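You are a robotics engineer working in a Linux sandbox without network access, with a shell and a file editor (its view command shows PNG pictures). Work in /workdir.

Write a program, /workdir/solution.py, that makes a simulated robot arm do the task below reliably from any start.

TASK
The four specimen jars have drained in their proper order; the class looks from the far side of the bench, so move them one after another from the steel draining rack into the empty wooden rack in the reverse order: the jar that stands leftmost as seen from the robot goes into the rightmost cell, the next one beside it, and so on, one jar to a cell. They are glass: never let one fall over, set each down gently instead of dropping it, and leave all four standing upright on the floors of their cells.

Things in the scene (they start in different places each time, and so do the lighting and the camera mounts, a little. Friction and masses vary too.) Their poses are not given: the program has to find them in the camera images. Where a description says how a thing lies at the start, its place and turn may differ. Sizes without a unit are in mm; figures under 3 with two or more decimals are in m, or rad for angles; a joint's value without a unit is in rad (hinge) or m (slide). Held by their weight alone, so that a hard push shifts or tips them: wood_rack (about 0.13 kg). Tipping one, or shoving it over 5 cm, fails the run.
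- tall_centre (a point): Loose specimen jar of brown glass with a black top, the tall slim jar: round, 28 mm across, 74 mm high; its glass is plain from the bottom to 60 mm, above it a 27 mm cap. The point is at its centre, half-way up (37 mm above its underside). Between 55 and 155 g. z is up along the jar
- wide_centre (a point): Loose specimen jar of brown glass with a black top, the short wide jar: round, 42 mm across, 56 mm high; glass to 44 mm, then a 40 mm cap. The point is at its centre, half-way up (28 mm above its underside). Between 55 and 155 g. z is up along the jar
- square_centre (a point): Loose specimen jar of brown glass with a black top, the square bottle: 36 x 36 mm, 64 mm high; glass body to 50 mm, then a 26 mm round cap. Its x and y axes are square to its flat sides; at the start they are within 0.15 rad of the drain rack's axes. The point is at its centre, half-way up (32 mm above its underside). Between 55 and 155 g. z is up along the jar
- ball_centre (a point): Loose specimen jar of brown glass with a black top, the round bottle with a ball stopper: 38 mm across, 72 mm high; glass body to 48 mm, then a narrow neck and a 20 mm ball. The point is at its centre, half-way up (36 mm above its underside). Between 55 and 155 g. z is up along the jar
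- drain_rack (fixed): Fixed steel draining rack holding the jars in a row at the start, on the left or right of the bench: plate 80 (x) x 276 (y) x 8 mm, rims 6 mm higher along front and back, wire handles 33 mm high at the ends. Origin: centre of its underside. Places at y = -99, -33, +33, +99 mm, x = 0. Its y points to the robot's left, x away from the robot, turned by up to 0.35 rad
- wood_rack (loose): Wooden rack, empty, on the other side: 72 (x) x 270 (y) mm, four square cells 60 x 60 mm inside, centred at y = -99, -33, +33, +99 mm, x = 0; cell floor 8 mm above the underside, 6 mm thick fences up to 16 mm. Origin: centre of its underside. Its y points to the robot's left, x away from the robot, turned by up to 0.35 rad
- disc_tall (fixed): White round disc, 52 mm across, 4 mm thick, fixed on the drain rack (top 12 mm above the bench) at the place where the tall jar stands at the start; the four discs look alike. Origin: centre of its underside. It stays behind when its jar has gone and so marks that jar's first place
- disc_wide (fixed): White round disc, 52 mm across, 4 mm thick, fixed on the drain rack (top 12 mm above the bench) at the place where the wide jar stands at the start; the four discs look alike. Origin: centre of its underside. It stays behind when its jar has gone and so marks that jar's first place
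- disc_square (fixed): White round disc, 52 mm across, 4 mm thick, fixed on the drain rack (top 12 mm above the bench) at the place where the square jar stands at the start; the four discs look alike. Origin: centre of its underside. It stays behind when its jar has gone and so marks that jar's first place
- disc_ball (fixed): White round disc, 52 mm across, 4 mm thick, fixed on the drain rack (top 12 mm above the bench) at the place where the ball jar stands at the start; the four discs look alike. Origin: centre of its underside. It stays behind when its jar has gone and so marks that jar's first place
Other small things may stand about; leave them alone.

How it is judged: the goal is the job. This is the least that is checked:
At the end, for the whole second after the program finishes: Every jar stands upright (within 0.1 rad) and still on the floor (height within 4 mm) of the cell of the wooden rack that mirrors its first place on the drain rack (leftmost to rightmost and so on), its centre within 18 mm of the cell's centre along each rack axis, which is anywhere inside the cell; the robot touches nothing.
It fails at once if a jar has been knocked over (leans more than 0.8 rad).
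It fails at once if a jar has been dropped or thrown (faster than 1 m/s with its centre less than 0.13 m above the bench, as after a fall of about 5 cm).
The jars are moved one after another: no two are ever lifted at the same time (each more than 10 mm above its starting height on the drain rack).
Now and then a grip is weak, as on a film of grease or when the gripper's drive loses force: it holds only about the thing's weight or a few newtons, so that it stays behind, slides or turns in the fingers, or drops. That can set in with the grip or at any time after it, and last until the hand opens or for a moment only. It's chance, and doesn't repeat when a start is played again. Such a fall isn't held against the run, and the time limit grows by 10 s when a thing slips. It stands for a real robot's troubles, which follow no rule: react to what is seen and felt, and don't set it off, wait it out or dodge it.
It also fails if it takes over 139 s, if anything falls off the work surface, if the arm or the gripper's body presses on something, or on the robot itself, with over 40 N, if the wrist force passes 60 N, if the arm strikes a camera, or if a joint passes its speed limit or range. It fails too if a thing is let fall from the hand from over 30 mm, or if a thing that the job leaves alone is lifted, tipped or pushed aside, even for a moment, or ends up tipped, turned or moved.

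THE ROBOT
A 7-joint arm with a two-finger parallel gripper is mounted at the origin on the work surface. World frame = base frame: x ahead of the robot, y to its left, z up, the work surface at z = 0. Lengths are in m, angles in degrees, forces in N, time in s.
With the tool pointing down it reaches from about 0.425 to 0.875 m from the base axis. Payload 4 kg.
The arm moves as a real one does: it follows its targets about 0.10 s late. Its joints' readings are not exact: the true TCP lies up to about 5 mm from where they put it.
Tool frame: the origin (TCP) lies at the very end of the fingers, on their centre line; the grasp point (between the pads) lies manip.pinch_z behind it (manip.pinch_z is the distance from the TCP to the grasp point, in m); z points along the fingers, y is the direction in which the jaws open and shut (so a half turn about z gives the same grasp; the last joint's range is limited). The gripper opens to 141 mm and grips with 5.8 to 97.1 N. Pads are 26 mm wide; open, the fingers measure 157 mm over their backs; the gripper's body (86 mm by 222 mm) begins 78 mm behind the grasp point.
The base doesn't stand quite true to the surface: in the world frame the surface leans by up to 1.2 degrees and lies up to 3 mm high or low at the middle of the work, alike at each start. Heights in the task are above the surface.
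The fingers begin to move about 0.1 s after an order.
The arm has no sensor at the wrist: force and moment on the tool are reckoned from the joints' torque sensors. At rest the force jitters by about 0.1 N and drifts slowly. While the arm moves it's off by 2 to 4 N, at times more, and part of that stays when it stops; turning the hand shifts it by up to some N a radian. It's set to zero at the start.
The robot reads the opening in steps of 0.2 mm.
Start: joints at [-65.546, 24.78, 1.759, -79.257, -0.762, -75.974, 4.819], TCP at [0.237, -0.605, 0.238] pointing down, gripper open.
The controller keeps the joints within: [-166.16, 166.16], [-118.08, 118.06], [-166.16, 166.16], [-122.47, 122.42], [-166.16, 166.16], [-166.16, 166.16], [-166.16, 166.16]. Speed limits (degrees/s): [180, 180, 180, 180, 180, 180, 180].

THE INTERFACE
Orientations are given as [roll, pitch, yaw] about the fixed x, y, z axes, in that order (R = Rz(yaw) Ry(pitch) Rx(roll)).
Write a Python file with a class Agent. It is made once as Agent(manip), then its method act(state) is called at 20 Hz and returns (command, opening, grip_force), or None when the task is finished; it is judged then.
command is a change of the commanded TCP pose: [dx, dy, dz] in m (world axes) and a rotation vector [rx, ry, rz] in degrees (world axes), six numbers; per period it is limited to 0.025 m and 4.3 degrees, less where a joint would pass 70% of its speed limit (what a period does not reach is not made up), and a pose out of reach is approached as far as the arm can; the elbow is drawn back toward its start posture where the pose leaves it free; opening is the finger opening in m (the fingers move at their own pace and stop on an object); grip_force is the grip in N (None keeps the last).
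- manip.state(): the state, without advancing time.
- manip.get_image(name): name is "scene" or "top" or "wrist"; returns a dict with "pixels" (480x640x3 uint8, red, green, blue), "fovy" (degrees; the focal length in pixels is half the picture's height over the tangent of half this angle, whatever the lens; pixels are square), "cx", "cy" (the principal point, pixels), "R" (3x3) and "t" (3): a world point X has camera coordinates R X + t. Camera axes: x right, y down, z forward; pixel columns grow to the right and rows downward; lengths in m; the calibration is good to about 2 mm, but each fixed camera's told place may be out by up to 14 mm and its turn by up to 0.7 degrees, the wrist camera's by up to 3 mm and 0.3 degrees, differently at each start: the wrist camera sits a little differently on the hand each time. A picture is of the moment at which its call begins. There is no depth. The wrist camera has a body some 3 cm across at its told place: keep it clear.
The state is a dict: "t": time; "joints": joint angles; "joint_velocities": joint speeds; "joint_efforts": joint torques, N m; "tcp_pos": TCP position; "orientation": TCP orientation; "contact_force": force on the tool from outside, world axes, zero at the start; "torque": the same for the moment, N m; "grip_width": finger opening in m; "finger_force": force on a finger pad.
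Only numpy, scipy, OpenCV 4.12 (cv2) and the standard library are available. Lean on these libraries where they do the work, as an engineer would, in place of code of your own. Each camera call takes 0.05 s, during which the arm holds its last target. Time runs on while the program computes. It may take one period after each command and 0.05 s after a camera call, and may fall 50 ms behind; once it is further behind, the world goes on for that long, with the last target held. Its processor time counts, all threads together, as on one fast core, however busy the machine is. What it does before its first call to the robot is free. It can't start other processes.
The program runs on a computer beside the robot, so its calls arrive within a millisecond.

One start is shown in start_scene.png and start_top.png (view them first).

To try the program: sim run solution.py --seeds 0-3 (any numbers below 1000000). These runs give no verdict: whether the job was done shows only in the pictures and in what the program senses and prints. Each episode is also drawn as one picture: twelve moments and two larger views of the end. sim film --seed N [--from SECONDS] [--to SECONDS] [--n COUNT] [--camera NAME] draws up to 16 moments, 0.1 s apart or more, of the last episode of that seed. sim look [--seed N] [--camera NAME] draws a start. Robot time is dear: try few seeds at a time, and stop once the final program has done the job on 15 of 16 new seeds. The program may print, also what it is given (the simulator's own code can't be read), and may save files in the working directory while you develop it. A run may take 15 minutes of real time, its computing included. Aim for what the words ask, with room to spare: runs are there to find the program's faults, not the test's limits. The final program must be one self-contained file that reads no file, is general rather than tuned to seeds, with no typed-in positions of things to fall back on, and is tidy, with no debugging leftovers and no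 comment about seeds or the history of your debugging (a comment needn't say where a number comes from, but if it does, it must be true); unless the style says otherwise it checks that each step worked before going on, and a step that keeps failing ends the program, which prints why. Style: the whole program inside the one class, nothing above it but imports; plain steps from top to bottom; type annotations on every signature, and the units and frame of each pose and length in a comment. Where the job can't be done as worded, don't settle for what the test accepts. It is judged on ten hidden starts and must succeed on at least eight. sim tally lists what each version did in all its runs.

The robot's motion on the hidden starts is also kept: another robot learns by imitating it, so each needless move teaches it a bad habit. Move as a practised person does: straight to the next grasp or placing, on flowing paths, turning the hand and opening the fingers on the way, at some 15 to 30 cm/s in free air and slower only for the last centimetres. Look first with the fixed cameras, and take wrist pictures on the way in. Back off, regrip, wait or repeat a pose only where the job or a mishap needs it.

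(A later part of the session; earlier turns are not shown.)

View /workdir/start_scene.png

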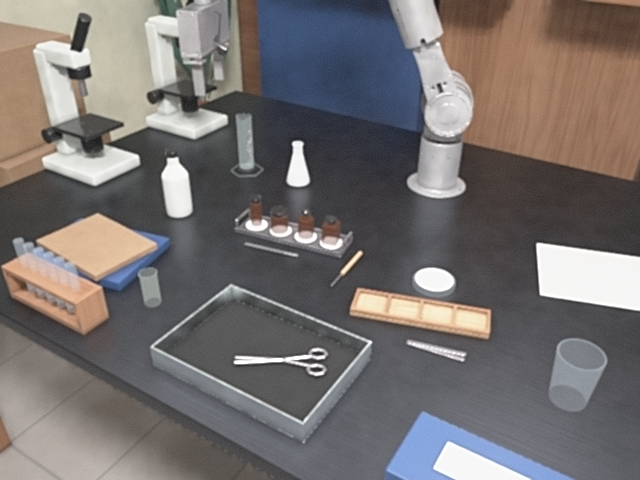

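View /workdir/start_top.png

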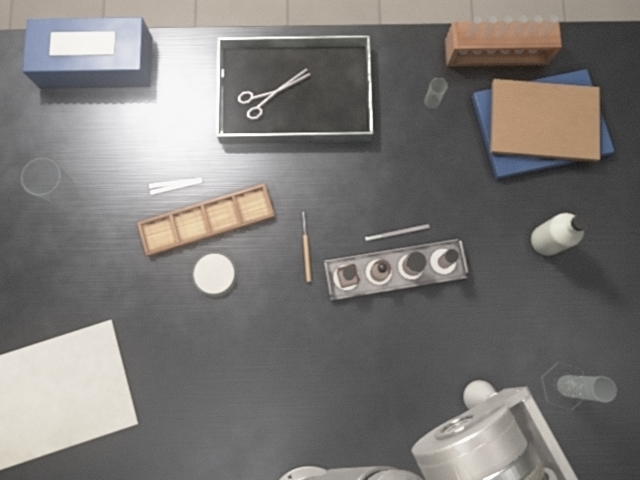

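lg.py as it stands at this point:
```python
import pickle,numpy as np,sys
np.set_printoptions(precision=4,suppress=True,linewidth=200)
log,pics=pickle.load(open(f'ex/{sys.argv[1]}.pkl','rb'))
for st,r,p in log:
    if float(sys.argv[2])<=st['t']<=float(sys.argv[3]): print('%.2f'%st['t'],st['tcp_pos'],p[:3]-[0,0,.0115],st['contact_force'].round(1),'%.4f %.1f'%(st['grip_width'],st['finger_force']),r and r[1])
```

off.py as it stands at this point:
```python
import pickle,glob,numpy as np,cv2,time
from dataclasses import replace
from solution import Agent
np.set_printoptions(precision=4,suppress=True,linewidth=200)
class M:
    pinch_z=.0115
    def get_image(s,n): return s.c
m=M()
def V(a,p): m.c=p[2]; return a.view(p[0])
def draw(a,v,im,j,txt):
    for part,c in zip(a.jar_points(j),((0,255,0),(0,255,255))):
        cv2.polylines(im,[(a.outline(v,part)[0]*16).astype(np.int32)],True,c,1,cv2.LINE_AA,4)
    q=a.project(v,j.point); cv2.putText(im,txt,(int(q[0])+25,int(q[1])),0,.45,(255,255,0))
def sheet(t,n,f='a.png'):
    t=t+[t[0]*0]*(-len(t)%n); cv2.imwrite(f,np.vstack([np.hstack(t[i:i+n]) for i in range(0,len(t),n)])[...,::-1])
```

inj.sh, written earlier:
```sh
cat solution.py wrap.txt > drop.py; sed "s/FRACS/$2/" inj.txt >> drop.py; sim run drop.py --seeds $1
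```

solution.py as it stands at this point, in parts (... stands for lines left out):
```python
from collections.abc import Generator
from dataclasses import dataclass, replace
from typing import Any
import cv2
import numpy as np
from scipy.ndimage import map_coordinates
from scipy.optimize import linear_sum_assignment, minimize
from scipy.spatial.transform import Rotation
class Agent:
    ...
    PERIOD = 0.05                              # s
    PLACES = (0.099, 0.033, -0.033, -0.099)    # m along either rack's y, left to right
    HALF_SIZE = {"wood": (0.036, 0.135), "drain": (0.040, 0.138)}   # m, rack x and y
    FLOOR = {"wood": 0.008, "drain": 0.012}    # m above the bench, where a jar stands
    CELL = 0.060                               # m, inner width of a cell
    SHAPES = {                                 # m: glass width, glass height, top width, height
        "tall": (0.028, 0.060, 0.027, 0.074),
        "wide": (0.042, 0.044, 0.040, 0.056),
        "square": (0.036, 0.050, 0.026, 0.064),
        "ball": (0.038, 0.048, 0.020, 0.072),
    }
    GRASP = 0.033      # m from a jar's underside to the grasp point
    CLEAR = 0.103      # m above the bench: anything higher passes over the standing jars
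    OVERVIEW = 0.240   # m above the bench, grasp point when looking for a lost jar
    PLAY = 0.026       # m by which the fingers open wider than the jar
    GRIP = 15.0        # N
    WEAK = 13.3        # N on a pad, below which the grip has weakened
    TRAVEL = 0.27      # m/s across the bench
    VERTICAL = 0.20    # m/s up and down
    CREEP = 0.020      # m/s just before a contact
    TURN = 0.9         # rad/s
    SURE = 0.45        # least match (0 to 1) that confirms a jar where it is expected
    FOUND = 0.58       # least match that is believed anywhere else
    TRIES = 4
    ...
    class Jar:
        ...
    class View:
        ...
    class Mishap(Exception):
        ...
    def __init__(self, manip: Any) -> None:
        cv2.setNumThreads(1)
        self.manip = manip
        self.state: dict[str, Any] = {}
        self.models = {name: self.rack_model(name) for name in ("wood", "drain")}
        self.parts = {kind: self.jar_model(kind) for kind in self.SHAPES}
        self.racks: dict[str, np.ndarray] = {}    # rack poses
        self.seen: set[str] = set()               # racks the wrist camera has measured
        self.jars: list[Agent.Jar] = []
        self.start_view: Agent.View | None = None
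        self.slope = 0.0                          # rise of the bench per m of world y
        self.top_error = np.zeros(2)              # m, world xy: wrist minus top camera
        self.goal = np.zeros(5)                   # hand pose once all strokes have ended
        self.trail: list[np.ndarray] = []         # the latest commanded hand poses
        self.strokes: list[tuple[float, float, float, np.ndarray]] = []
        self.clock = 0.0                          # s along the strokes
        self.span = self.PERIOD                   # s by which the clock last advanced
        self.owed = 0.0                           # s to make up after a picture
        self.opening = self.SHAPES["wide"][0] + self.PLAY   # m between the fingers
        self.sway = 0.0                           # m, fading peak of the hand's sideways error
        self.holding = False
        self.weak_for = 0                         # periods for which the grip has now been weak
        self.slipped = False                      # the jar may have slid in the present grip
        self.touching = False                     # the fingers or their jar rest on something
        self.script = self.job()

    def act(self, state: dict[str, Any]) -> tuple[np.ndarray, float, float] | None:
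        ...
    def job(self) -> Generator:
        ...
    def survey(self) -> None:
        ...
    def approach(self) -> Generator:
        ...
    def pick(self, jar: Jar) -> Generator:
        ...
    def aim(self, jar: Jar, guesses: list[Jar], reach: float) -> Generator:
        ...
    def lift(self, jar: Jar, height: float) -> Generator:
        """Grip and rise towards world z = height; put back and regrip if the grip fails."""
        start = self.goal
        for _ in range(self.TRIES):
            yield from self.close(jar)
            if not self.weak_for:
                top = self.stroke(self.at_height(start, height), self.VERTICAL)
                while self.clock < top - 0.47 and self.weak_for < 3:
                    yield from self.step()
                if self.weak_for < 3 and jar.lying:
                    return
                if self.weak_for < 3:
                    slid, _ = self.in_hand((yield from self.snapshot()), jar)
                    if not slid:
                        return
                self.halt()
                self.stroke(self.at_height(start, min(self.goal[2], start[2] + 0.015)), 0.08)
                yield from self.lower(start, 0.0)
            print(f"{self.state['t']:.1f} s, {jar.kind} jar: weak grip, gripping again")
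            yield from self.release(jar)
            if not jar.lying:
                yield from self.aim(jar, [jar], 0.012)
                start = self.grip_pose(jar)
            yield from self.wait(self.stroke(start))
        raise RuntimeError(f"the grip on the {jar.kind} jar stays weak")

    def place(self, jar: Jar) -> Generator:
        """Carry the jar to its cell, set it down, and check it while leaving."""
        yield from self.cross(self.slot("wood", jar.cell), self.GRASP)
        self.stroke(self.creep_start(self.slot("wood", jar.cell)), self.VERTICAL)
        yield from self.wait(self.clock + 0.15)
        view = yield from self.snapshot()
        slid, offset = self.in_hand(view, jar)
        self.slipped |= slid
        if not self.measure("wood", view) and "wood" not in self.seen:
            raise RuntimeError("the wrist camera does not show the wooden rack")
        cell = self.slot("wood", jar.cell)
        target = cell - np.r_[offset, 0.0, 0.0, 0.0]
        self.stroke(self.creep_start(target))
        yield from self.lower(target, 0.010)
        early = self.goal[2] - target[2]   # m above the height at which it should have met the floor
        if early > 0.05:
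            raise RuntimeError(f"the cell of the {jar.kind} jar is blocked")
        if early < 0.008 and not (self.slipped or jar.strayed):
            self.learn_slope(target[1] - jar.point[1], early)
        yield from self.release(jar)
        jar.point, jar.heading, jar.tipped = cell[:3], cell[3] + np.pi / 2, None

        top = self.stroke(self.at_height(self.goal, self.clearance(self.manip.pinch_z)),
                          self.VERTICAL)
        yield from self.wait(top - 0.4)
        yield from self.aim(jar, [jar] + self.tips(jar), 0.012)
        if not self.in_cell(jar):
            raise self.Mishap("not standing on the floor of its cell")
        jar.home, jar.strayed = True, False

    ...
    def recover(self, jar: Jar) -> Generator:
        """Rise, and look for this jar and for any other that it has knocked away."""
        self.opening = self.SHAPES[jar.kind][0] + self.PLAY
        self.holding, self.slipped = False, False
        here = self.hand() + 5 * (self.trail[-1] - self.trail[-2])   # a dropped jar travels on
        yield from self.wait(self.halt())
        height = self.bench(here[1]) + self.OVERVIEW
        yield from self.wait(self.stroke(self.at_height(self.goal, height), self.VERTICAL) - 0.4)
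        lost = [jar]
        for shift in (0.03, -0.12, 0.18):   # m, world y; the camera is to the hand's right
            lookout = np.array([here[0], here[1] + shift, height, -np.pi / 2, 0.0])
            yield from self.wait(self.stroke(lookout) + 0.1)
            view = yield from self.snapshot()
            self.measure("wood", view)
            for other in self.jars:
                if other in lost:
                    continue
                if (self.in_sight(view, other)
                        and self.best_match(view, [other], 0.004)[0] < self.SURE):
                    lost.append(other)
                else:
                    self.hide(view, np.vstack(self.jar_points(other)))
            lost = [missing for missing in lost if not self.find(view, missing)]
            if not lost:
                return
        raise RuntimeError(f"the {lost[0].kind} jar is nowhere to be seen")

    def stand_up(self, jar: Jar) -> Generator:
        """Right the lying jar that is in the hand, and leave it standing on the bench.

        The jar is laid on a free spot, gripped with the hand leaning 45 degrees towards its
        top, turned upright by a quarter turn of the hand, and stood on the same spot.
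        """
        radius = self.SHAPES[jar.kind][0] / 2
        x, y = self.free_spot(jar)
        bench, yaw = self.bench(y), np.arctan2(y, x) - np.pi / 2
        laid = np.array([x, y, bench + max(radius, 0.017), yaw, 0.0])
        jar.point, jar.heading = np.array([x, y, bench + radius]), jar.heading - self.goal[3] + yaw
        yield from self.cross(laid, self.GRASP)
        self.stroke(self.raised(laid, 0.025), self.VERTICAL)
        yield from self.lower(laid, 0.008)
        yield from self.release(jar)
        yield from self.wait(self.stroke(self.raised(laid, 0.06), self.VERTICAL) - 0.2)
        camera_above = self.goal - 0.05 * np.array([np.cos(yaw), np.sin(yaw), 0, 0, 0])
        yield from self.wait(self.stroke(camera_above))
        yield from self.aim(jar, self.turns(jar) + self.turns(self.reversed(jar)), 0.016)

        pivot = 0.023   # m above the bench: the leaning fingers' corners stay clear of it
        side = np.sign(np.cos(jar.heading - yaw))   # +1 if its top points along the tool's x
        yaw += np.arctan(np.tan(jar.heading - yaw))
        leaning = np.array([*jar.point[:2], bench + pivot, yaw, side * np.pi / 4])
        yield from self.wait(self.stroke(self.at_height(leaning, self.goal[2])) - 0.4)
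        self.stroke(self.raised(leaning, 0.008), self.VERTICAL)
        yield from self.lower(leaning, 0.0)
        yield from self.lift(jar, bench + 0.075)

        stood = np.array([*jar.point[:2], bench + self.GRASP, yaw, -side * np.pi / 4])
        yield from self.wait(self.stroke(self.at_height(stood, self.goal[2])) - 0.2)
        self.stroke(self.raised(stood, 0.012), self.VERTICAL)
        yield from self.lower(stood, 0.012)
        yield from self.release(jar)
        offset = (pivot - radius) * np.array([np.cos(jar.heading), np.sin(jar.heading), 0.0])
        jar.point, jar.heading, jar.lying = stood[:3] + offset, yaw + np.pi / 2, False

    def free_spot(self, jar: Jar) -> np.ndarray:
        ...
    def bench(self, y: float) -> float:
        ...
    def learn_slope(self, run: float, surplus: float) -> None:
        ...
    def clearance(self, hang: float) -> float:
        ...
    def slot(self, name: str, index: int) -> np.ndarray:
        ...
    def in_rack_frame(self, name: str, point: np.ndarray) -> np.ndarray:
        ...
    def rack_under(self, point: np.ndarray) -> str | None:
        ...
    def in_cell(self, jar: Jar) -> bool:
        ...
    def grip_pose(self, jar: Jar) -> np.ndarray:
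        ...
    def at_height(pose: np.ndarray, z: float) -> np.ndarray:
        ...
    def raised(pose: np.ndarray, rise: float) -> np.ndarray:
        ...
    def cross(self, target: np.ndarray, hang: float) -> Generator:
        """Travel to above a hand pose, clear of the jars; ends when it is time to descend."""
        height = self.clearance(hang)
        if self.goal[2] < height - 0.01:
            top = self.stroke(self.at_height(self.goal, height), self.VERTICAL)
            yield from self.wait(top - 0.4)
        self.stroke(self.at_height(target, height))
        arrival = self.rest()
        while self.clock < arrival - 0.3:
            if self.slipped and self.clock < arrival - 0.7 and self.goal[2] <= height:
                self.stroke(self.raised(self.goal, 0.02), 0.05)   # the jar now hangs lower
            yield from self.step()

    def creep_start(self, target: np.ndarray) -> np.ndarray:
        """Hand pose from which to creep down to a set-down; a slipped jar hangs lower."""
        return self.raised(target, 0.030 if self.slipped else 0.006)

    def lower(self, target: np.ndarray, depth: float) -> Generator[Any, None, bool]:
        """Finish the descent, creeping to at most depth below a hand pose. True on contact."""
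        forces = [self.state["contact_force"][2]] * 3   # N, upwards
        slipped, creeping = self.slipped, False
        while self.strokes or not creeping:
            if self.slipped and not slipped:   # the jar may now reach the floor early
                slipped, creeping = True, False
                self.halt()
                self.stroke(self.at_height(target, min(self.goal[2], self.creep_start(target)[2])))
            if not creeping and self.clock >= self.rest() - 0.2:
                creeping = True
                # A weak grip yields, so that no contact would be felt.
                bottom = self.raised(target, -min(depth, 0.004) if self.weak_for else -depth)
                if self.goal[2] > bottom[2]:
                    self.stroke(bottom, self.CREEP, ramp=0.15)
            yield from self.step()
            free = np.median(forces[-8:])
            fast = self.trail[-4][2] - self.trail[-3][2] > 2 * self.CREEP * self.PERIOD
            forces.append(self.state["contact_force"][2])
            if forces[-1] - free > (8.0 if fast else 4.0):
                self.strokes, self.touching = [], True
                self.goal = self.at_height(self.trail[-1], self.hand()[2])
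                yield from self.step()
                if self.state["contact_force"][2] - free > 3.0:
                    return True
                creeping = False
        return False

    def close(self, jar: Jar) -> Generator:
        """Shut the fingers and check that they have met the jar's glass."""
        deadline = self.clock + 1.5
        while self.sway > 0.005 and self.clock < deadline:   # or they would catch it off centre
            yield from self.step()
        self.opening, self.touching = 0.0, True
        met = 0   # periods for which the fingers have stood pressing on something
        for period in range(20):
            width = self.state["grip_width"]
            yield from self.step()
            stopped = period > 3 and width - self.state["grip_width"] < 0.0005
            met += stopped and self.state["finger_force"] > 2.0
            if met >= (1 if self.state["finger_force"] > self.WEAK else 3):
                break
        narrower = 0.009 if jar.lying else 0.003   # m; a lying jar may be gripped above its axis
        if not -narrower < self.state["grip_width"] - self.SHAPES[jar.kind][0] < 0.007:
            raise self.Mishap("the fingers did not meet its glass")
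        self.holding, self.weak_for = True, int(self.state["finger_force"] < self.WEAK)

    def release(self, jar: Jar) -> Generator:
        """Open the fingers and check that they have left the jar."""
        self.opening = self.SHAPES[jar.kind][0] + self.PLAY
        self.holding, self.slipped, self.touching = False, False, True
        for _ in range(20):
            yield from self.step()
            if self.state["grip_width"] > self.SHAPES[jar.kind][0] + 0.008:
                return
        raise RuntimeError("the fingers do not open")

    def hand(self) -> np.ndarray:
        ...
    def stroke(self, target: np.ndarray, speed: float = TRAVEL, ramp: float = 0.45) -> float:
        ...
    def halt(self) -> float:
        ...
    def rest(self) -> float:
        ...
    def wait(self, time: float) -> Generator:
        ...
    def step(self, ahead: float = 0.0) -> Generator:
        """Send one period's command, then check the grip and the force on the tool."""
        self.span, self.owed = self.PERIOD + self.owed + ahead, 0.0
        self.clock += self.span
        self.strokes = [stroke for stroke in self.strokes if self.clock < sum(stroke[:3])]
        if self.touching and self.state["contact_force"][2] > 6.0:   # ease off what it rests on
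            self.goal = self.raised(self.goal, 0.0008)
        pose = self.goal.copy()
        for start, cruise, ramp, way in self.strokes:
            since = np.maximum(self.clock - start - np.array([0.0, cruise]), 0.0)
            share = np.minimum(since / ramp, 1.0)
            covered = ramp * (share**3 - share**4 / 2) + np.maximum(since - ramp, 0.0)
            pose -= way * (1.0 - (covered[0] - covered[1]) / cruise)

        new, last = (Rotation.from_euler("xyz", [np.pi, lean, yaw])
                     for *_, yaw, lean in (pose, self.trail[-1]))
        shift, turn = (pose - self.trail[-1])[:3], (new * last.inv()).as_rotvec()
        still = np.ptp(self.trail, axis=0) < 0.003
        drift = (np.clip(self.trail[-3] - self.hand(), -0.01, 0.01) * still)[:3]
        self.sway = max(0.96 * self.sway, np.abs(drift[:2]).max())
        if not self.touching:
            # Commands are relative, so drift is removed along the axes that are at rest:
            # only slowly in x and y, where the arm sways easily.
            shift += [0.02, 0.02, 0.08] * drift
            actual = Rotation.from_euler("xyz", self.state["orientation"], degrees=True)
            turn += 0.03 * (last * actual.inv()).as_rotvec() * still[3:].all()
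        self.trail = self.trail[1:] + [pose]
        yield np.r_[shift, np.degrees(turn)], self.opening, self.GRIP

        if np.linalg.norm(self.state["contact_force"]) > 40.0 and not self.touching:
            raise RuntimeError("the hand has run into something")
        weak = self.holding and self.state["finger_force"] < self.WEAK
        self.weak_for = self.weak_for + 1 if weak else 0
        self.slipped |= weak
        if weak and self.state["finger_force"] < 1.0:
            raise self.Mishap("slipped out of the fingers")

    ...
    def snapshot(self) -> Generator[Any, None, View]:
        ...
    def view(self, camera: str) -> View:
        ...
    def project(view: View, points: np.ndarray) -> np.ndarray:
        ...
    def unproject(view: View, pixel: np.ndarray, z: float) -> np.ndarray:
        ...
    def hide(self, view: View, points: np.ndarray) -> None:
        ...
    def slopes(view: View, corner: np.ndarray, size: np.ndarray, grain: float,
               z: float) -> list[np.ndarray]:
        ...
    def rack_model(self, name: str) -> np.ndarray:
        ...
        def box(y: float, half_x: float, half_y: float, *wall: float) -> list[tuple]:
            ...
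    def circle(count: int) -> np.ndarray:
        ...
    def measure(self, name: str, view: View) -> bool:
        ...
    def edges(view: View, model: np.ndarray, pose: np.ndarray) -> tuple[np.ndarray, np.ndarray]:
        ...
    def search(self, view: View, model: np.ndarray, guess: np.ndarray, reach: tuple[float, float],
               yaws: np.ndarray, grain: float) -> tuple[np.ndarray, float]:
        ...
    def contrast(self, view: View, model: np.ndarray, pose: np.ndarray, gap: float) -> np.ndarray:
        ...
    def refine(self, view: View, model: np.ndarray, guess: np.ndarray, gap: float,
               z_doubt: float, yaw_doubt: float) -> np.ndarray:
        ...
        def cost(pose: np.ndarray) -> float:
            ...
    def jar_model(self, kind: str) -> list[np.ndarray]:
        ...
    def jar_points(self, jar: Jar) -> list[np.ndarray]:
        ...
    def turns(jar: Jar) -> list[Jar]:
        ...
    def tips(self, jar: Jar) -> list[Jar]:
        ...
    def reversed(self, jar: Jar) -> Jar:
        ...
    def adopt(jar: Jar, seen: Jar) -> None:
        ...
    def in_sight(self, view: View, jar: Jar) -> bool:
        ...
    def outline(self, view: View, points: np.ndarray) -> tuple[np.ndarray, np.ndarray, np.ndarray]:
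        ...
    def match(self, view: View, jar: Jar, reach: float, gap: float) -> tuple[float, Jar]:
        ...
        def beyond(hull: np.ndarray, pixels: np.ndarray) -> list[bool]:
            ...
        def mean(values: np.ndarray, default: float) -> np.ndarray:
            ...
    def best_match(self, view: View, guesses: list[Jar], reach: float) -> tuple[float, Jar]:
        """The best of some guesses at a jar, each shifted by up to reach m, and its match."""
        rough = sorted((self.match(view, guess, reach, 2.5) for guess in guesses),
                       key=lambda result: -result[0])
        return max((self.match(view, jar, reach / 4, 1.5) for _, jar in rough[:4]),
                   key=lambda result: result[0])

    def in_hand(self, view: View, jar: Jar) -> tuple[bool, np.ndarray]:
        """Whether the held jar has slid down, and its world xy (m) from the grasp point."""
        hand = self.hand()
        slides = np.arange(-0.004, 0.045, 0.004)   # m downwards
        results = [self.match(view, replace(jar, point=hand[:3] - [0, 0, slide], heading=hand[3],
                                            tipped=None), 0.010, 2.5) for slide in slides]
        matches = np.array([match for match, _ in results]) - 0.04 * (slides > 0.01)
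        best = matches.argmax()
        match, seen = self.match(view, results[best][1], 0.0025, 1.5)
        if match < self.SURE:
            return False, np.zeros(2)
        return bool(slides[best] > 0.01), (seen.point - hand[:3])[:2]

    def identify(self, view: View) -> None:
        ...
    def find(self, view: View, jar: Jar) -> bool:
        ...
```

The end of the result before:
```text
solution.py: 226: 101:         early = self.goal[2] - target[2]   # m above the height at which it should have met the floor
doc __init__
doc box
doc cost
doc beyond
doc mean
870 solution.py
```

```bash
cd /workdir && sed -i 's/# m above the height at which it should have met the floor/# m above where it should have met the floor/' solution.py && sh inj.sh 25 "(0,.4,0,0)" 2>&1 | grep -v -e Warn -e 'o=s'
```

```text
seed 25: ran (78.33 s, 0.28 s of it while the program computed)
  peaks (forces smoothed over 0.04 s; joint_speed as a share of its limit): {'wrist_N': 34.87, 'joint_speed': 0.48}
  printed:
      r 2.0 wood True [0.  0.  9.6 8.8] 0.43
      r 3.7 drain True [ 5.6  4.7 -1.3  0.7] 0.55
      m 4.3 ball 0.93 [-2.1  4.4] turn 0.00  
      grip 5.4 ball 0.0377 [-1.  -1.5  0.8  0.8 -5.7]
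      hand 6.0  [1.5 0.4]
      hand 8.8  [1.3 0.8]
      r 8.8 wood True [-2.3  1.6  0.  -3.6] 0.36
      set 9.8 True [ 0.1 -0.6 -1.8 -0.  -1.4] 
      m 10.5 ball 0.91 [ 0.9 -1.1] turn 0.00  
      m 13.0 tall 0.90 [-1.1  1.3] turn 0.00  
      grip 14.1 tall 0.0276 [ 0.2 -1.8 -1.8 -1.4 -2.5]
      hand 14.7  [ 2.  -0.7]
      INJECT 15.8
    15.9 s, tall jar: slipped out of the fingers
      r 17.4 wood True [ 2.8 -1.7  0.1 -2.4] 0.47
      find True Agent.Jar(kind='tall', cell=2, point=array([ 0.5402, -0.1544,  0.0195]), heading=np.float64(-1.396263401595464), lying=True, tipped=None, strayed=True, home=False, tries=1) 0.78
      m 18.5 tall 0.83 [-0.7  1.6] turn -0.10 lying 
      grip 20.8 tall 0.0278 [-0.1 -0.1 -0.7  0.2 -0.2]
      spot [ 0.616 -0.124]
      set 24.3 True [-0.1 -0.  -3.6  3.1 -0.6] 
      FORCE 24.47 [-14.   4.  19.] [ 0.6119 -0.1231  0.0066]
      FORCE 24.52 [-19.   5.  23.] [ 0.6088 -0.1225  0.0068]
      FORCE 24.57 [-25.   6.  28.] [ 0.6057 -0.1219  0.007 ]
      m 25.9 tall 0.77 [-2.5 -0.3] turn -2.99 lying 
      grip 28.8 tall 0.0276 [-0.2 -5.6 -2.2 -1.   1.2]
      set 32.1 True [ 1.3  4.9  4.1  0.4 -3. ] 
      m 34.2 tall 0.85 [2.9 8.4] turn 0.00  
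      grip 36.4 tall 0.0276 [-0.5 -1.8 -0.5 -0.2 -0. ]
      hand 37.0  [1.3 4.1]
      hand 38.2  [-0.4  4.3]
      r 38.2 wood True [-1.8  1.   0.1  1. ] 0.39
      set 39.2 True [-0.2 -1.6 -0.4 -0.9  0. ] 
      m 40.0 tall 0.86 [ 1.5 -4.2] turn 0.00  
      m 42.1 wide 0.91 [-2.6  3.2] turn 0.00  
      grip 43.2 wide 0.0416 [ 0.1 -1.7 -2.4 -1.2 -0.8]
      hand 43.7  [1.1 2.1]
      hand 45.6  [1.3 0.8]
      r 45.6 wood True [ 0.4 -0.2  0.2  9.3] 0.42
      set 46.7 True [-0.  -0.  -3.1  0.9  0.8] 
      m 47.5 wide 0.90 [ 0. -0.] turn 0.00  
      m 49.2 square 0.83 [-4.4  0.8] turn 0.05  
      grip 50.3 square 0.0363 [ 0.2 -1.6 -2.  -3.1 -1. ]
      hand 50.8 SEEN SLIP [2.1 6.9]
      set 51.1 True [-0.2  0.6 78.5 -0.2  1.1] 
    51.1 s, square jar: weak grip, gripping again
      m 51.3 square 0.30 [ 8.8 15.6] turn 0.00  
    51.3 s, square jar: not seen where it should be
      r 52.9 wood False [0. 0. 0. 0.] nan
      find True Agent.Jar(kind='square', cell=0, point=array([0.6109, 0.2228, 0.028 ]), heading=np.float64(-0.6981317007977321), lying=True, tipped=None, strayed=True, home=False, tries=1) 0.69
      m 54.4 square 0.76 [-0.9  0.8] turn 0.05 lying 
      grip 56.7 square 0.0364 [-0.   0.1 -1.  -0.2  0.5]
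      spot [0.416 0.176]
      set 60.4 True [ 0.3  0.  -2.6  1.3 -0.5] 
      m 62.0 square 0.73 [ 3.6 -0.2] turn -2.99 lying 
      grip 64.8 square 0.0361 [ 2.2 -5.4 -2.8 -0.8  0. ]
      set 68.2 True [-0.3  3.4  4.8  8.7 -4.2] 
      m 70.2 square 0.80 [0.2 4.6] turn 0.05  
      grip 72.5 square 0.0361 [ 1.  -1.9  0.2 -0.1  0.3]
      hand 73.1  [0.1 4.2]
      hand 74.8  [0.4 5. ]
      r 74.8 wood True [ 1.   1.2  0.3 -6.2] 0.41
      set 75.8 True [ 1.2 -1.2  1.4  0.2  0.3] 
      m 76.5 square 0.80 [ 1.  -1.7] turn 0.00  
    All four jars stand in their cells.
    id 667358
seed 25 drawn, picture: /workdir/pics/film_47_25.png
1 run
```

```bash
cd /workdir && python3 lg.py 667358 50.0 51.6; python3 lg.py 667358 24 25; python3 - <<'E'
from off import *
log,pics=pickle.load(open('ex/667358.pkl','rb')); a=Agent(m); ms=pickle.load(open('ex/667358.ms','rb'))
t=[]
for i,p in enumerate(pics):
    if p[0]=='wrist' and (49<p[1]['t']<52 or 25<p[1]['t']<26.5):
        a.state=p[1]; v=V(a,p); im=p[2]['pixels'].copy()
        if 50<p[1]['t']<51:
            j=a.Jar(**[x for x in ms if x[0]<i][-1][2]); h=a.hand()
            for s in np.arange(-.004,.045,.004):
                mm,jj=a.match(v,replace(j,point=h[:3]-[0,0,s],heading=h[3]),.01,2.5); print('%.3f %.2f'%(s,mm),(jj.point-h[:3])*1e3)
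                if abs(s)<1e-6 : draw(a,v,im,jj,'0')
        t.append(im)
sheet(t,2)
E
```

View /workdir/a.png

```text
50.02 [0.5832 0.0785 0.0314] [0.5828 0.0786 0.0336] [-1.4  0.6  0.9] 0.0588 0.0 0.0
50.07 [0.5831 0.0789 0.0313] [0.5828 0.0786 0.0336] [-1.3  0.1  0. ] 0.0533 0.0 0.0
50.12 [0.583  0.0793 0.0312] [0.5828 0.0786 0.0336] [-0.9 -0.1 -0.1] 0.0466 0.0 0.0
50.17 [0.5829 0.0797 0.0311] [0.5828 0.0786 0.0336] [-0.6 -0.  -0.3] 0.0398 0.4 0.0
50.22 [0.5829 0.0799 0.0311] [0.5828 0.0786 0.0336] [-0.6  0.1  0.3] 0.0363 14.8 0.0
50.27 [0.5829 0.0798 0.0311] [0.5828 0.0786 0.0337] [-0.8  0.4  0.1] 0.0363 14.8 0.0
50.32 [0.5829 0.0798 0.0311] [0.5828 0.0786 0.0345] [-1.1  0.6 -0.1] 0.0363 14.8 0.0
50.37 [0.5828 0.0796 0.0311] [0.5828 0.0786 0.0364] [-1.   0.4 -0.1] 0.0359 15.0 0.0
50.42 [0.5828 0.0794 0.0311] [0.5828 0.0786 0.0397] [-1.2  0.4 -0.6] 0.0359 15.0 0.0
50.47 [0.5827 0.0792 0.0311] [0.5828 0.0786 0.0447] [-1.8  0.5 -0.9] 0.0359 15.0 0.0
50.52 [0.5814 0.0789 0.0319] [0.5828 0.0786 0.0514] [-1.5  0.3 -2.7] 0.0359 15.0 0.0
50.57 [0.579  0.0783 0.0352] [0.5828 0.0786 0.0595] [-1.6  0.6 -2.1] 0.0359 15.0 0.0
50.62 [0.578  0.078  0.0408] [0.5828 0.0786 0.0687] [-2.7  0.9 -2.3] 0.0359 15.0 0.0
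50.67 [0.5791 0.0781 0.0486] [0.5828 0.0786 0.0786] [-1.2  0.5 -3.2] 0.0359 15.0 0.0
50.72 [0.5804 0.0784 0.0578] [0.5828 0.0786 0.0886] [-2.2 -0.5 -1.7] 0.0359 15.0 0.0
50.77 [0.5815 0.0787 0.0674] [0.5828 0.0786 0.1028] [-1.8  0.2 -0.7] 0.0359 15.0 0.0
50.82 [0.5823 0.079  0.0775] [0.5828 0.0786 0.1142] [-1.6 -0.5 -1.6] 0.0359 15.0 0.0
50.92 [0.5827 0.0792 0.0971] [0.5828 0.0786 0.1162] [-0.4  0.3  1.6] 0.0359 15.0 0.0
50.97 [0.5826 0.0792 0.1038] [0.5828 0.0786 0.1153] [-0.9  0.3  0.4] 0.0359 15.0 0.0
51.02 [0.5824 0.0793 0.1099] [0.5828 0.0786 0.1099] [-1.5  0.9  2.9] 0.0359 15.0 0.0
51.07 [0.5827 0.0793 0.112 ] [0.5828 0.0786 0.1099] [-1.3  0.8  2.2] 0.0359 15.0 0.062
51.12 [0.583  0.0793 0.1113] [0.5828 0.0786 0.1099] [-1.3  1.1 -1.4] 0.0359 15.0 0.062
51.17 [0.5835 0.0794 0.1116] [0.5828 0.0786 0.1099] [-2.1  1.   0.8] 0.0359 15.0 0.062
51.22 [0.5846 0.0796 0.1115] [0.5828 0.0786 0.1099] [-1.1  1.4  1.4] 0.0390 0.0 0.062
51.27 [0.585  0.0795 0.1115] [0.5828 0.0786 0.1099] [-1.1  1.2  2.3] 0.0448 0.0 0.062
51.32 [0.5849 0.0794 0.1111] [0.5828 0.0786 0.1099] [-0.7  1.4  1.9] 0.0512 0.0 0.062
51.42 [0.584  0.0791 0.1101] [0.5828 0.0786 0.1099] [-2.   1.5  2. ] 0.0605 0.0 0.062
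51.47 [0.5835 0.079  0.1096] [0.5828 0.0786 0.1099] [-2.2  1.1  1.2] 0.0614 0.0 0.062
51.52 [0.5833 0.0789 0.1092] [0.5828 0.0786 0.11  ] [-2.3  1.3  1.3] 0.0618 0.0 0.062
51.57 [0.5833 0.0789 0.1089] [0.5828 0.0786 0.1107] [-1.8  0.7  1.2] 0.0620 0.0 0.062
24.02 [ 0.616  -0.124   0.0103] [ 0.616  -0.124   0.0086] [-2.2  0.9  1. ] 0.0278 15.0 0.0
24.07 [ 0.616  -0.124   0.0093] [ 0.616  -0.124   0.0076] [-1.9  0.6  0.8] 0.0278 15.0 0.0
24.12 [ 0.616  -0.124   0.0083] [ 0.616  -0.124   0.0066] [-1.6 -0.1  0.4] 0.0278 15.0 0.0
24.17 [ 0.616  -0.124   0.0073] [ 0.616  -0.124   0.0056] [-1.4 -0.1  0.7] 0.0278 15.0 0.0
24.22 [ 0.616  -0.124   0.0064] [ 0.616  -0.124   0.0072] [-1.9  1.1  9.7] 0.0278 21.3 0.0
24.27 [ 0.6159 -0.124   0.0065] [ 0.616 -0.124  0.008] [-1.8  0.4  7.6] 0.0278 18.0 0.054
24.32 [ 0.6159 -0.1241  0.0064] [ 0.616  -0.124   0.0088] [-2.3  0.6  9.3] 0.0278 19.4 0.054
24.37 [ 0.6159 -0.1241  0.0064] [ 0.616  -0.124   0.0096] [-2.7  1.  10. ] 0.0278 20.0 0.054
24.42 [ 0.6145 -0.1238  0.0065] [ 0.616  -0.124   0.0104] [-7.1  3.1 13.4] 0.0307 5.6 0.054
24.47 [ 0.6119 -0.1231  0.0066] [ 0.616  -0.124   0.0105] [-13.5   3.7  19. ] 0.0364 9.5 0.054
24.52 [ 0.6088 -0.1225  0.0068] [ 0.616  -0.124   0.0112] [-18.6   4.9  23.1] 0.0429 11.8 0.054
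24.57 [ 0.6057 -0.1219  0.007 ] [ 0.616  -0.124   0.0127] [-24.8   6.3  27.7] 0.0494 13.6 0.054
24.62 [ 0.6054 -0.1218  0.0072] [ 0.616  -0.124   0.0155] [-14.1   3.1  11.8] 0.0522 5.8 0.054
24.67 [ 0.6109 -0.1219  0.007 ] [ 0.616  -0.124   0.0195] [-1.1  2.   2. ] 0.0533 1.1 0.054
24.72 [ 0.6127 -0.1227  0.0078] [ 0.616  -0.124   0.0247] [-1.6  1.5 -0.9] 0.0538 0.0 0.054
24.77 [ 0.6132 -0.1239  0.0106] [ 0.616 -0.124  0.031] [-1.8  0.2 -0.7] 0.0538 0.0 0.054
24.82 [ 0.6136 -0.1242  0.0155] [ 0.616  -0.124   0.0379] [-0.9  1.  -0.9] 0.0540 0.0 0.054
24.87 [ 0.6144 -0.124   0.0219] [ 0.616  -0.124   0.0451] [-1.9  1.5  0.5] 0.0540 0.0 0.054
24.92 [ 0.6152 -0.1241  0.0292] [ 0.616  -0.124   0.0518] [-2.8  0.7 -0.1] 0.0540 0.0 0.054
24.97 [ 0.6159 -0.1242  0.037 ] [ 0.616  -0.124   0.0577] [-2.   0.8  0.6] 0.0540 0.0 0.054
-0.004 0.36 [ 1.999  -0.0661  4.    ]
0.000 0.43 [ 1.999  -0.0661  0.    ]
0.004 0.48 [ 1.9071 -4.339  -4.    ]
0.008 0.53 [ 1.9525 -2.2039 -8.    ]
0.012 0.55 [  1.9522  -2.1997 -12.    ]
0.016 0.55 [  1.999  -0.066 -16.   ]
0.020 0.57 [  0.0857   4.2838 -20.    ]
0.024 0.70 [  0.13     6.4294 -24.    ]
0.028 0.67 [  0.1753   8.5772 -28.    ]
0.032 0.65 [ -1.801   10.7939 -32.    ]
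0.036 0.65 [ -1.7988  10.7746 -36.    ]
0.040 0.52 [ -1.7967  10.7559 -40.    ]
0.044 0.35 [ -3.816   10.8046 -44.    ]
```

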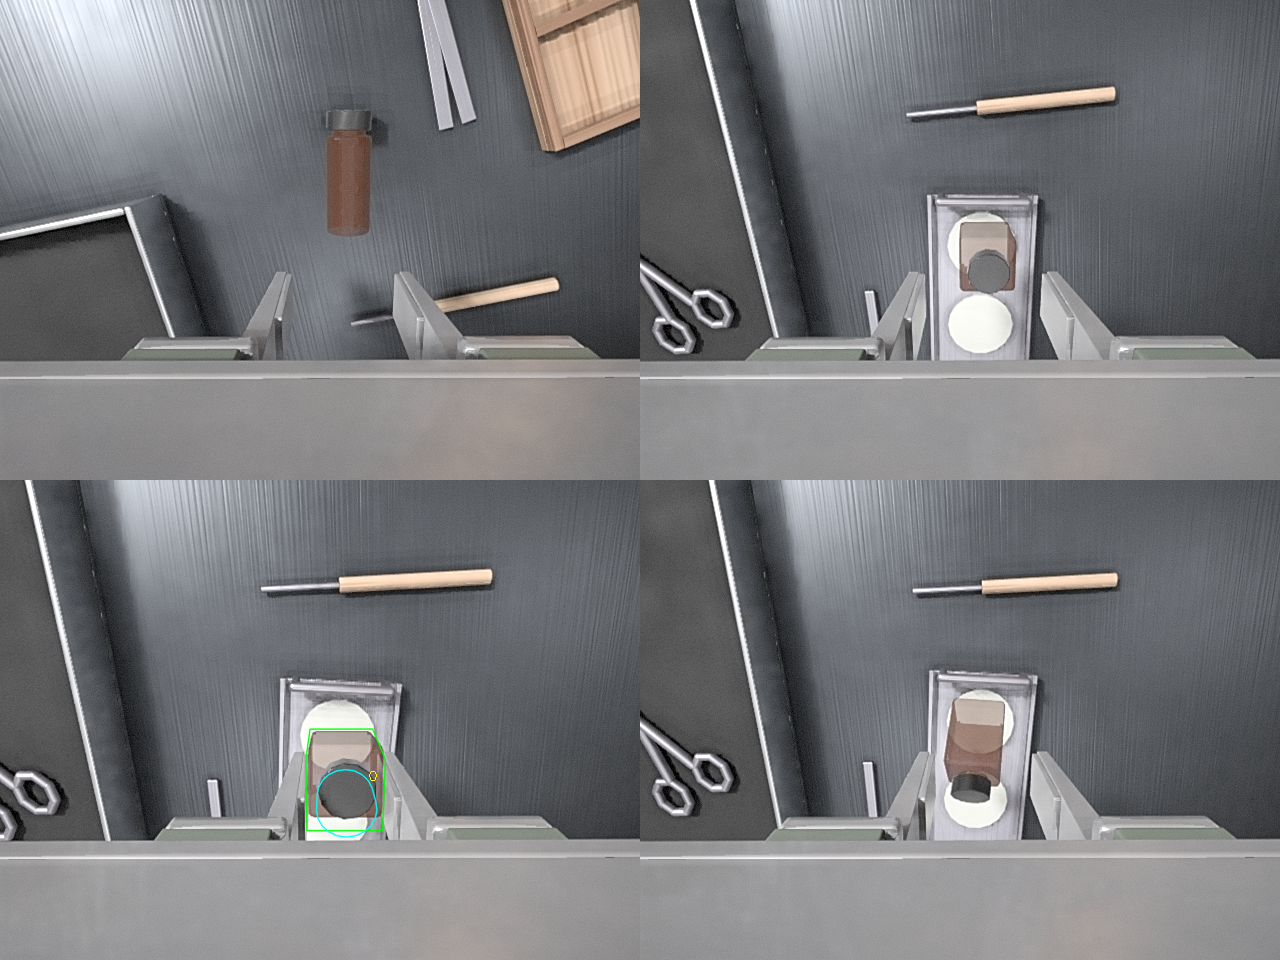

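```bash
cd /workdir && python3 - <<'E'
s=open('solution.py').read()
def rep(a,b):
    global s
    assert s.count(a)==1,(s.count(a),a)
    s=s.replace(a,b)
rep("self.slipped = False                      # the jar may have slid in the present grip",
    "self.sag = 0.0                            # m by which the held jar may have slid down")
rep("""                    slid, _ = self.in_hand((yield from self.snapshot()), jar)
                    if not slid:
                        return
                self.halt()
                self.stroke(self.at_height(start, min(self.goal[2], start[2] + 0.015)), 0.08)
""","""                    slide, _ = self.in_hand((yield from self.snapshot()), jar)
                    if not slide:
                        return
                    self.sag = max(self.sag, slide)
                self.brake_above(start)
""")
rep("""        slid, offset = self.in_hand(view, jar)
        self.slipped |= slid
""","""        slide, offset = self.in_hand(view, jar)
        self.sag = max(self.sag, slide)
""")
rep("not (self.slipped or jar.strayed)","not (self.sag or jar.strayed)")
rep("        self.holding, self.slipped = False, False\n","        self.holding, self.sag = False, 0.0\n")
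rep("""        yield from self.lower(laid, 0.008)
""","""        yield from self.lower(laid, 0.008)
        yield from self.wait(self.stroke(self.raised(self.goal, 0.002)))   # fingertips off the bench
""")
rep("if self.slipped and self.clock < arrival","if self.sag and self.clock < arrival")
rep("""        return self.raised(target, 0.030 if self.slipped else 0.006)
""","""        return self.raised(target, 0.006 + self.sag)

    def brake_above(self, target: np.ndarray) -> None:
        \"\"\"Give up the present moves and sink gently to where the creep to a hand pose starts.\"\"\"
        self.halt()
        self.stroke(self.at_height(target, min(self.goal[2], self.creep_start(target)[2])), 0.08)
""")
a=s.index("        slipped, creeping = self.slipped, False"); b=s.index("    def close(")
s=s[:a]+'''        sag, creeping = self.sag, False
        sinking = 0   # periods of descent since the hand last rose
        while self.strokes or not creeping:
            if self.sag > sag:   # the jar may now reach the floor early
                sag, creeping = self.sag, False
                self.brake_above(target)
            if not creeping and self.clock >= self.rest() - 0.2:
                creeping = True
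                # A weak grip yields, so that no contact would be felt.
                bottom = self.raised(target, -min(depth, 0.004) if self.weak_for else -depth)
                if self.goal[2] > bottom[2]:
                    self.stroke(bottom, self.CREEP, ramp=0.15)
            yield from self.step()
            speed = (self.trail[-4][2] - self.trail[-3][2]) / self.PERIOD   # m/s, downwards
            sinking = 0 if speed < -0.004 else sinking + (speed > 0.004)
            # The force reading jumps when the arm reverses or brakes, so a light touch
            # is believed only in a steady creep.
            touch = 4.0 if creeping and sinking > 6 and speed < 2 * self.CREEP else 10.0   # N
            free = np.median(forces[-8:])
            forces.append(self.state["contact_force"][2])
            if forces[-1] - free > touch:
                self.strokes, self.touching = [], True
                self.goal = self.at_height(self.trail[-1], self.hand()[2])
                yield from self.step()
                if self.state["contact_force"][2] - free > 0.75 * touch:
                    return True
                creeping = False
        return False

'''+s[b:]
rep("self.holding, self.slipped, self.touching = False, False, True","self.holding, self.sag, self.touching = False, 0.0, True")
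rep("        self.slipped |= weak\n","        self.sag = max(self.sag, 0.024 * weak)\n")
rep('''    def in_hand(self, view: View, jar: Jar) -> tuple[bool, np.ndarray]:
        """Whether the held jar has slid down, and its world xy (m) from the grasp point."""''',
'''    def in_hand(self, view: View, jar: Jar) -> tuple[float, np.ndarray]:
        """How far (m, at most) the held jar has slid down, and its world xy offset (m)."""''')
rep("""            return False, np.zeros(2)
        return bool(slides[best] > 0.01), (seen.point - hand[:3])[:2]""","""            return 0.0, np.zeros(2)
        slide = slides[best] + 0.01 if slides[best] > 0.01 else 0.0   # it is seen to about 0.01
        return slide, (seen.point - hand[:3])[:2]""")
open('solution.py','w').write(s)
w=open('wrap.txt').read().replace("s.slipped","s.sag").replace("'SEEN SLIP'*r[0]","'SEEN SLIP %.3f'%r[0] if r[0] else ''")
open('wrap.txt','w').write(w)
E
grep -n slipped solution.py inj.txt; awk 'length>100' solution.py
cat solution.py wrap.txt > fake.py; cat >> fake.py <<'E'
_B=Agent
class Agent(_B):
    def in_hand(s,v,j):
        r=super().in_hand(v,j)
        if not hasattr(j,'faked'):
            j.faked=1; print('  FAKE SLIDE'); return 0.022,r[1]
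        return r
    def release(s,j):
        print('  release at z %.4f'%s.hand()[2]); yield from super().release(j)
E
sim run fake.py --seeds 25 2>&1 | grep -v -e Warn -e 'o=s'
```

```text
solution.py:405:        """Hand pose from which to creep down to a set-down; a slipped jar hangs lower."""
solution.py:545:            raise self.Mishap("slipped out of the fingers")
        yield from self.wait(self.stroke(self.raised(self.goal, 0.002)))   # fingertips off the bench
seed 25: ran (50.55 s)
  peaks (forces smoothed over 0.04 s; joint_speed as a share of its limit): {'wrist_N': 13.88, 'joint_speed': 0.28}
  printed:
      r 1.9 wood True [0.  0.  9.9 8.6] 0.44
      r 3.6 drain True [ 5.6  4.6 -1.2  0.2] 0.55
      m 4.2 ball 0.92 [-2.5  4.4] turn 0.00  
      grip 5.3 ball 0.0377 [-1.  -1.5  0.8  1.  -5.9]
      hand 5.9  [1.5 0.4]
      FAKE SLIDE
    8.4 s, ball jar: weak grip, gripping again
      release at z 0.0426
      m 8.7 ball 0.79 [ 1.2 -0.1] turn 0.00  
      grip 9.3 ball 0.0377 [-2.  -1.1 -0.8  0.2 -1.9]
      hand 9.9  [1.5 0.4]
      hand 12.7  [1.5 0.3]
      r 12.7 wood True [-2.5  1.5  0.  -1.2] 0.35
      set 13.8 True [ 0.6 -0.1 -5.2 -1.1  0.4] 
      release at z 0.0457
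      m 14.6 ball 0.92 [ 0.9 -1.1] turn 0.00  
      m 17.1 tall 0.90 [-1.1  1.3] turn 0.00  
      grip 18.2 tall 0.0276 [ 0.3 -1.3 -2.  -1.4 -1.5]
      hand 18.8  [ 1.  -0.1]
      FAKE SLIDE
    21.3 s, tall jar: weak grip, gripping again
      release at z 0.0416
      m 21.6 tall 0.63 [ 1.1 -0.7] turn 0.00  
      grip 22.2 tall 0.0276 [-1.3  0.6 -2.5  1.3 -0.3]
      hand 22.8  [ 1.  -0.1]
      hand 25.1  [ 2.2 -0.6]
      r 25.1 wood True [ 1.2 -0.5  0.2 -0.5] 0.36
      set 25.9 True [ 0.5  0.2  0.3 -0.5  1.2] 
      release at z 0.0467
      m 26.7 tall 0.88 [-0.4  1.9] turn 0.00  
      m 28.8 wide 0.91 [-2.6  3.1] turn 0.00  
      grip 29.9 wide 0.0416 [ 0.2 -1.  -1.7 -1.6 -0.9]
      hand 30.4  [ 1.5 -0.1]
      FAKE SLIDE
    33.0 s, wide jar: weak grip, gripping again
      release at z 0.0423
      m 33.2 wide 0.76 [1.2 0.5] turn 0.00  
      grip 33.9 wide 0.0416 [-1.5 -0.5 -2.6  0.1 -0.4]
      hand 34.5  [1.5 0.4]
      hand 36.4  [1.5 0.3]
      r 36.4 wood True [ 0.7 -0.6  0.3  3.8] 0.39
      set 37.4 True [ 0.2  0.1 -0.8  0.9  0.6] 
      release at z 0.0456
      m 38.1 wide 0.90 [0. 0.] turn 0.00  
      m 39.8 square 0.82 [-4.4  0.8] turn 0.05  
      grip 40.9 square 0.0361 [ 0.2 -1.5 -1.9 -3.9 -0.9]
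      hand 41.5  [ 1.5 -0.1]
      FAKE SLIDE
    44.0 s, square jar: weak grip, gripping again
      release at z 0.0437
      m 44.3 square 0.65 [1.2 0.6] turn 0.00  
      grip 45.0 square 0.0361 [-1.4 -0.4 -2.3  0.2 -0.3]
      hand 45.5  [ 1.5 -0.6]
      hand 47.0  [ 1.6 -0.2]
      r 47.0 wood True [ 1.   0.7  0.3 -3.3] 0.46
      set 48.0 True [ 0.2  0.  -1.  -0.3  0.2] 
      release at z 0.0443
      m 48.8 square 0.81 [0.6 0.1] turn 0.00  
    All four jars stand in their cells.
    id 667358
seed 25 drawn, picture: /workdir/pics/film_48_25.png
1 run
```

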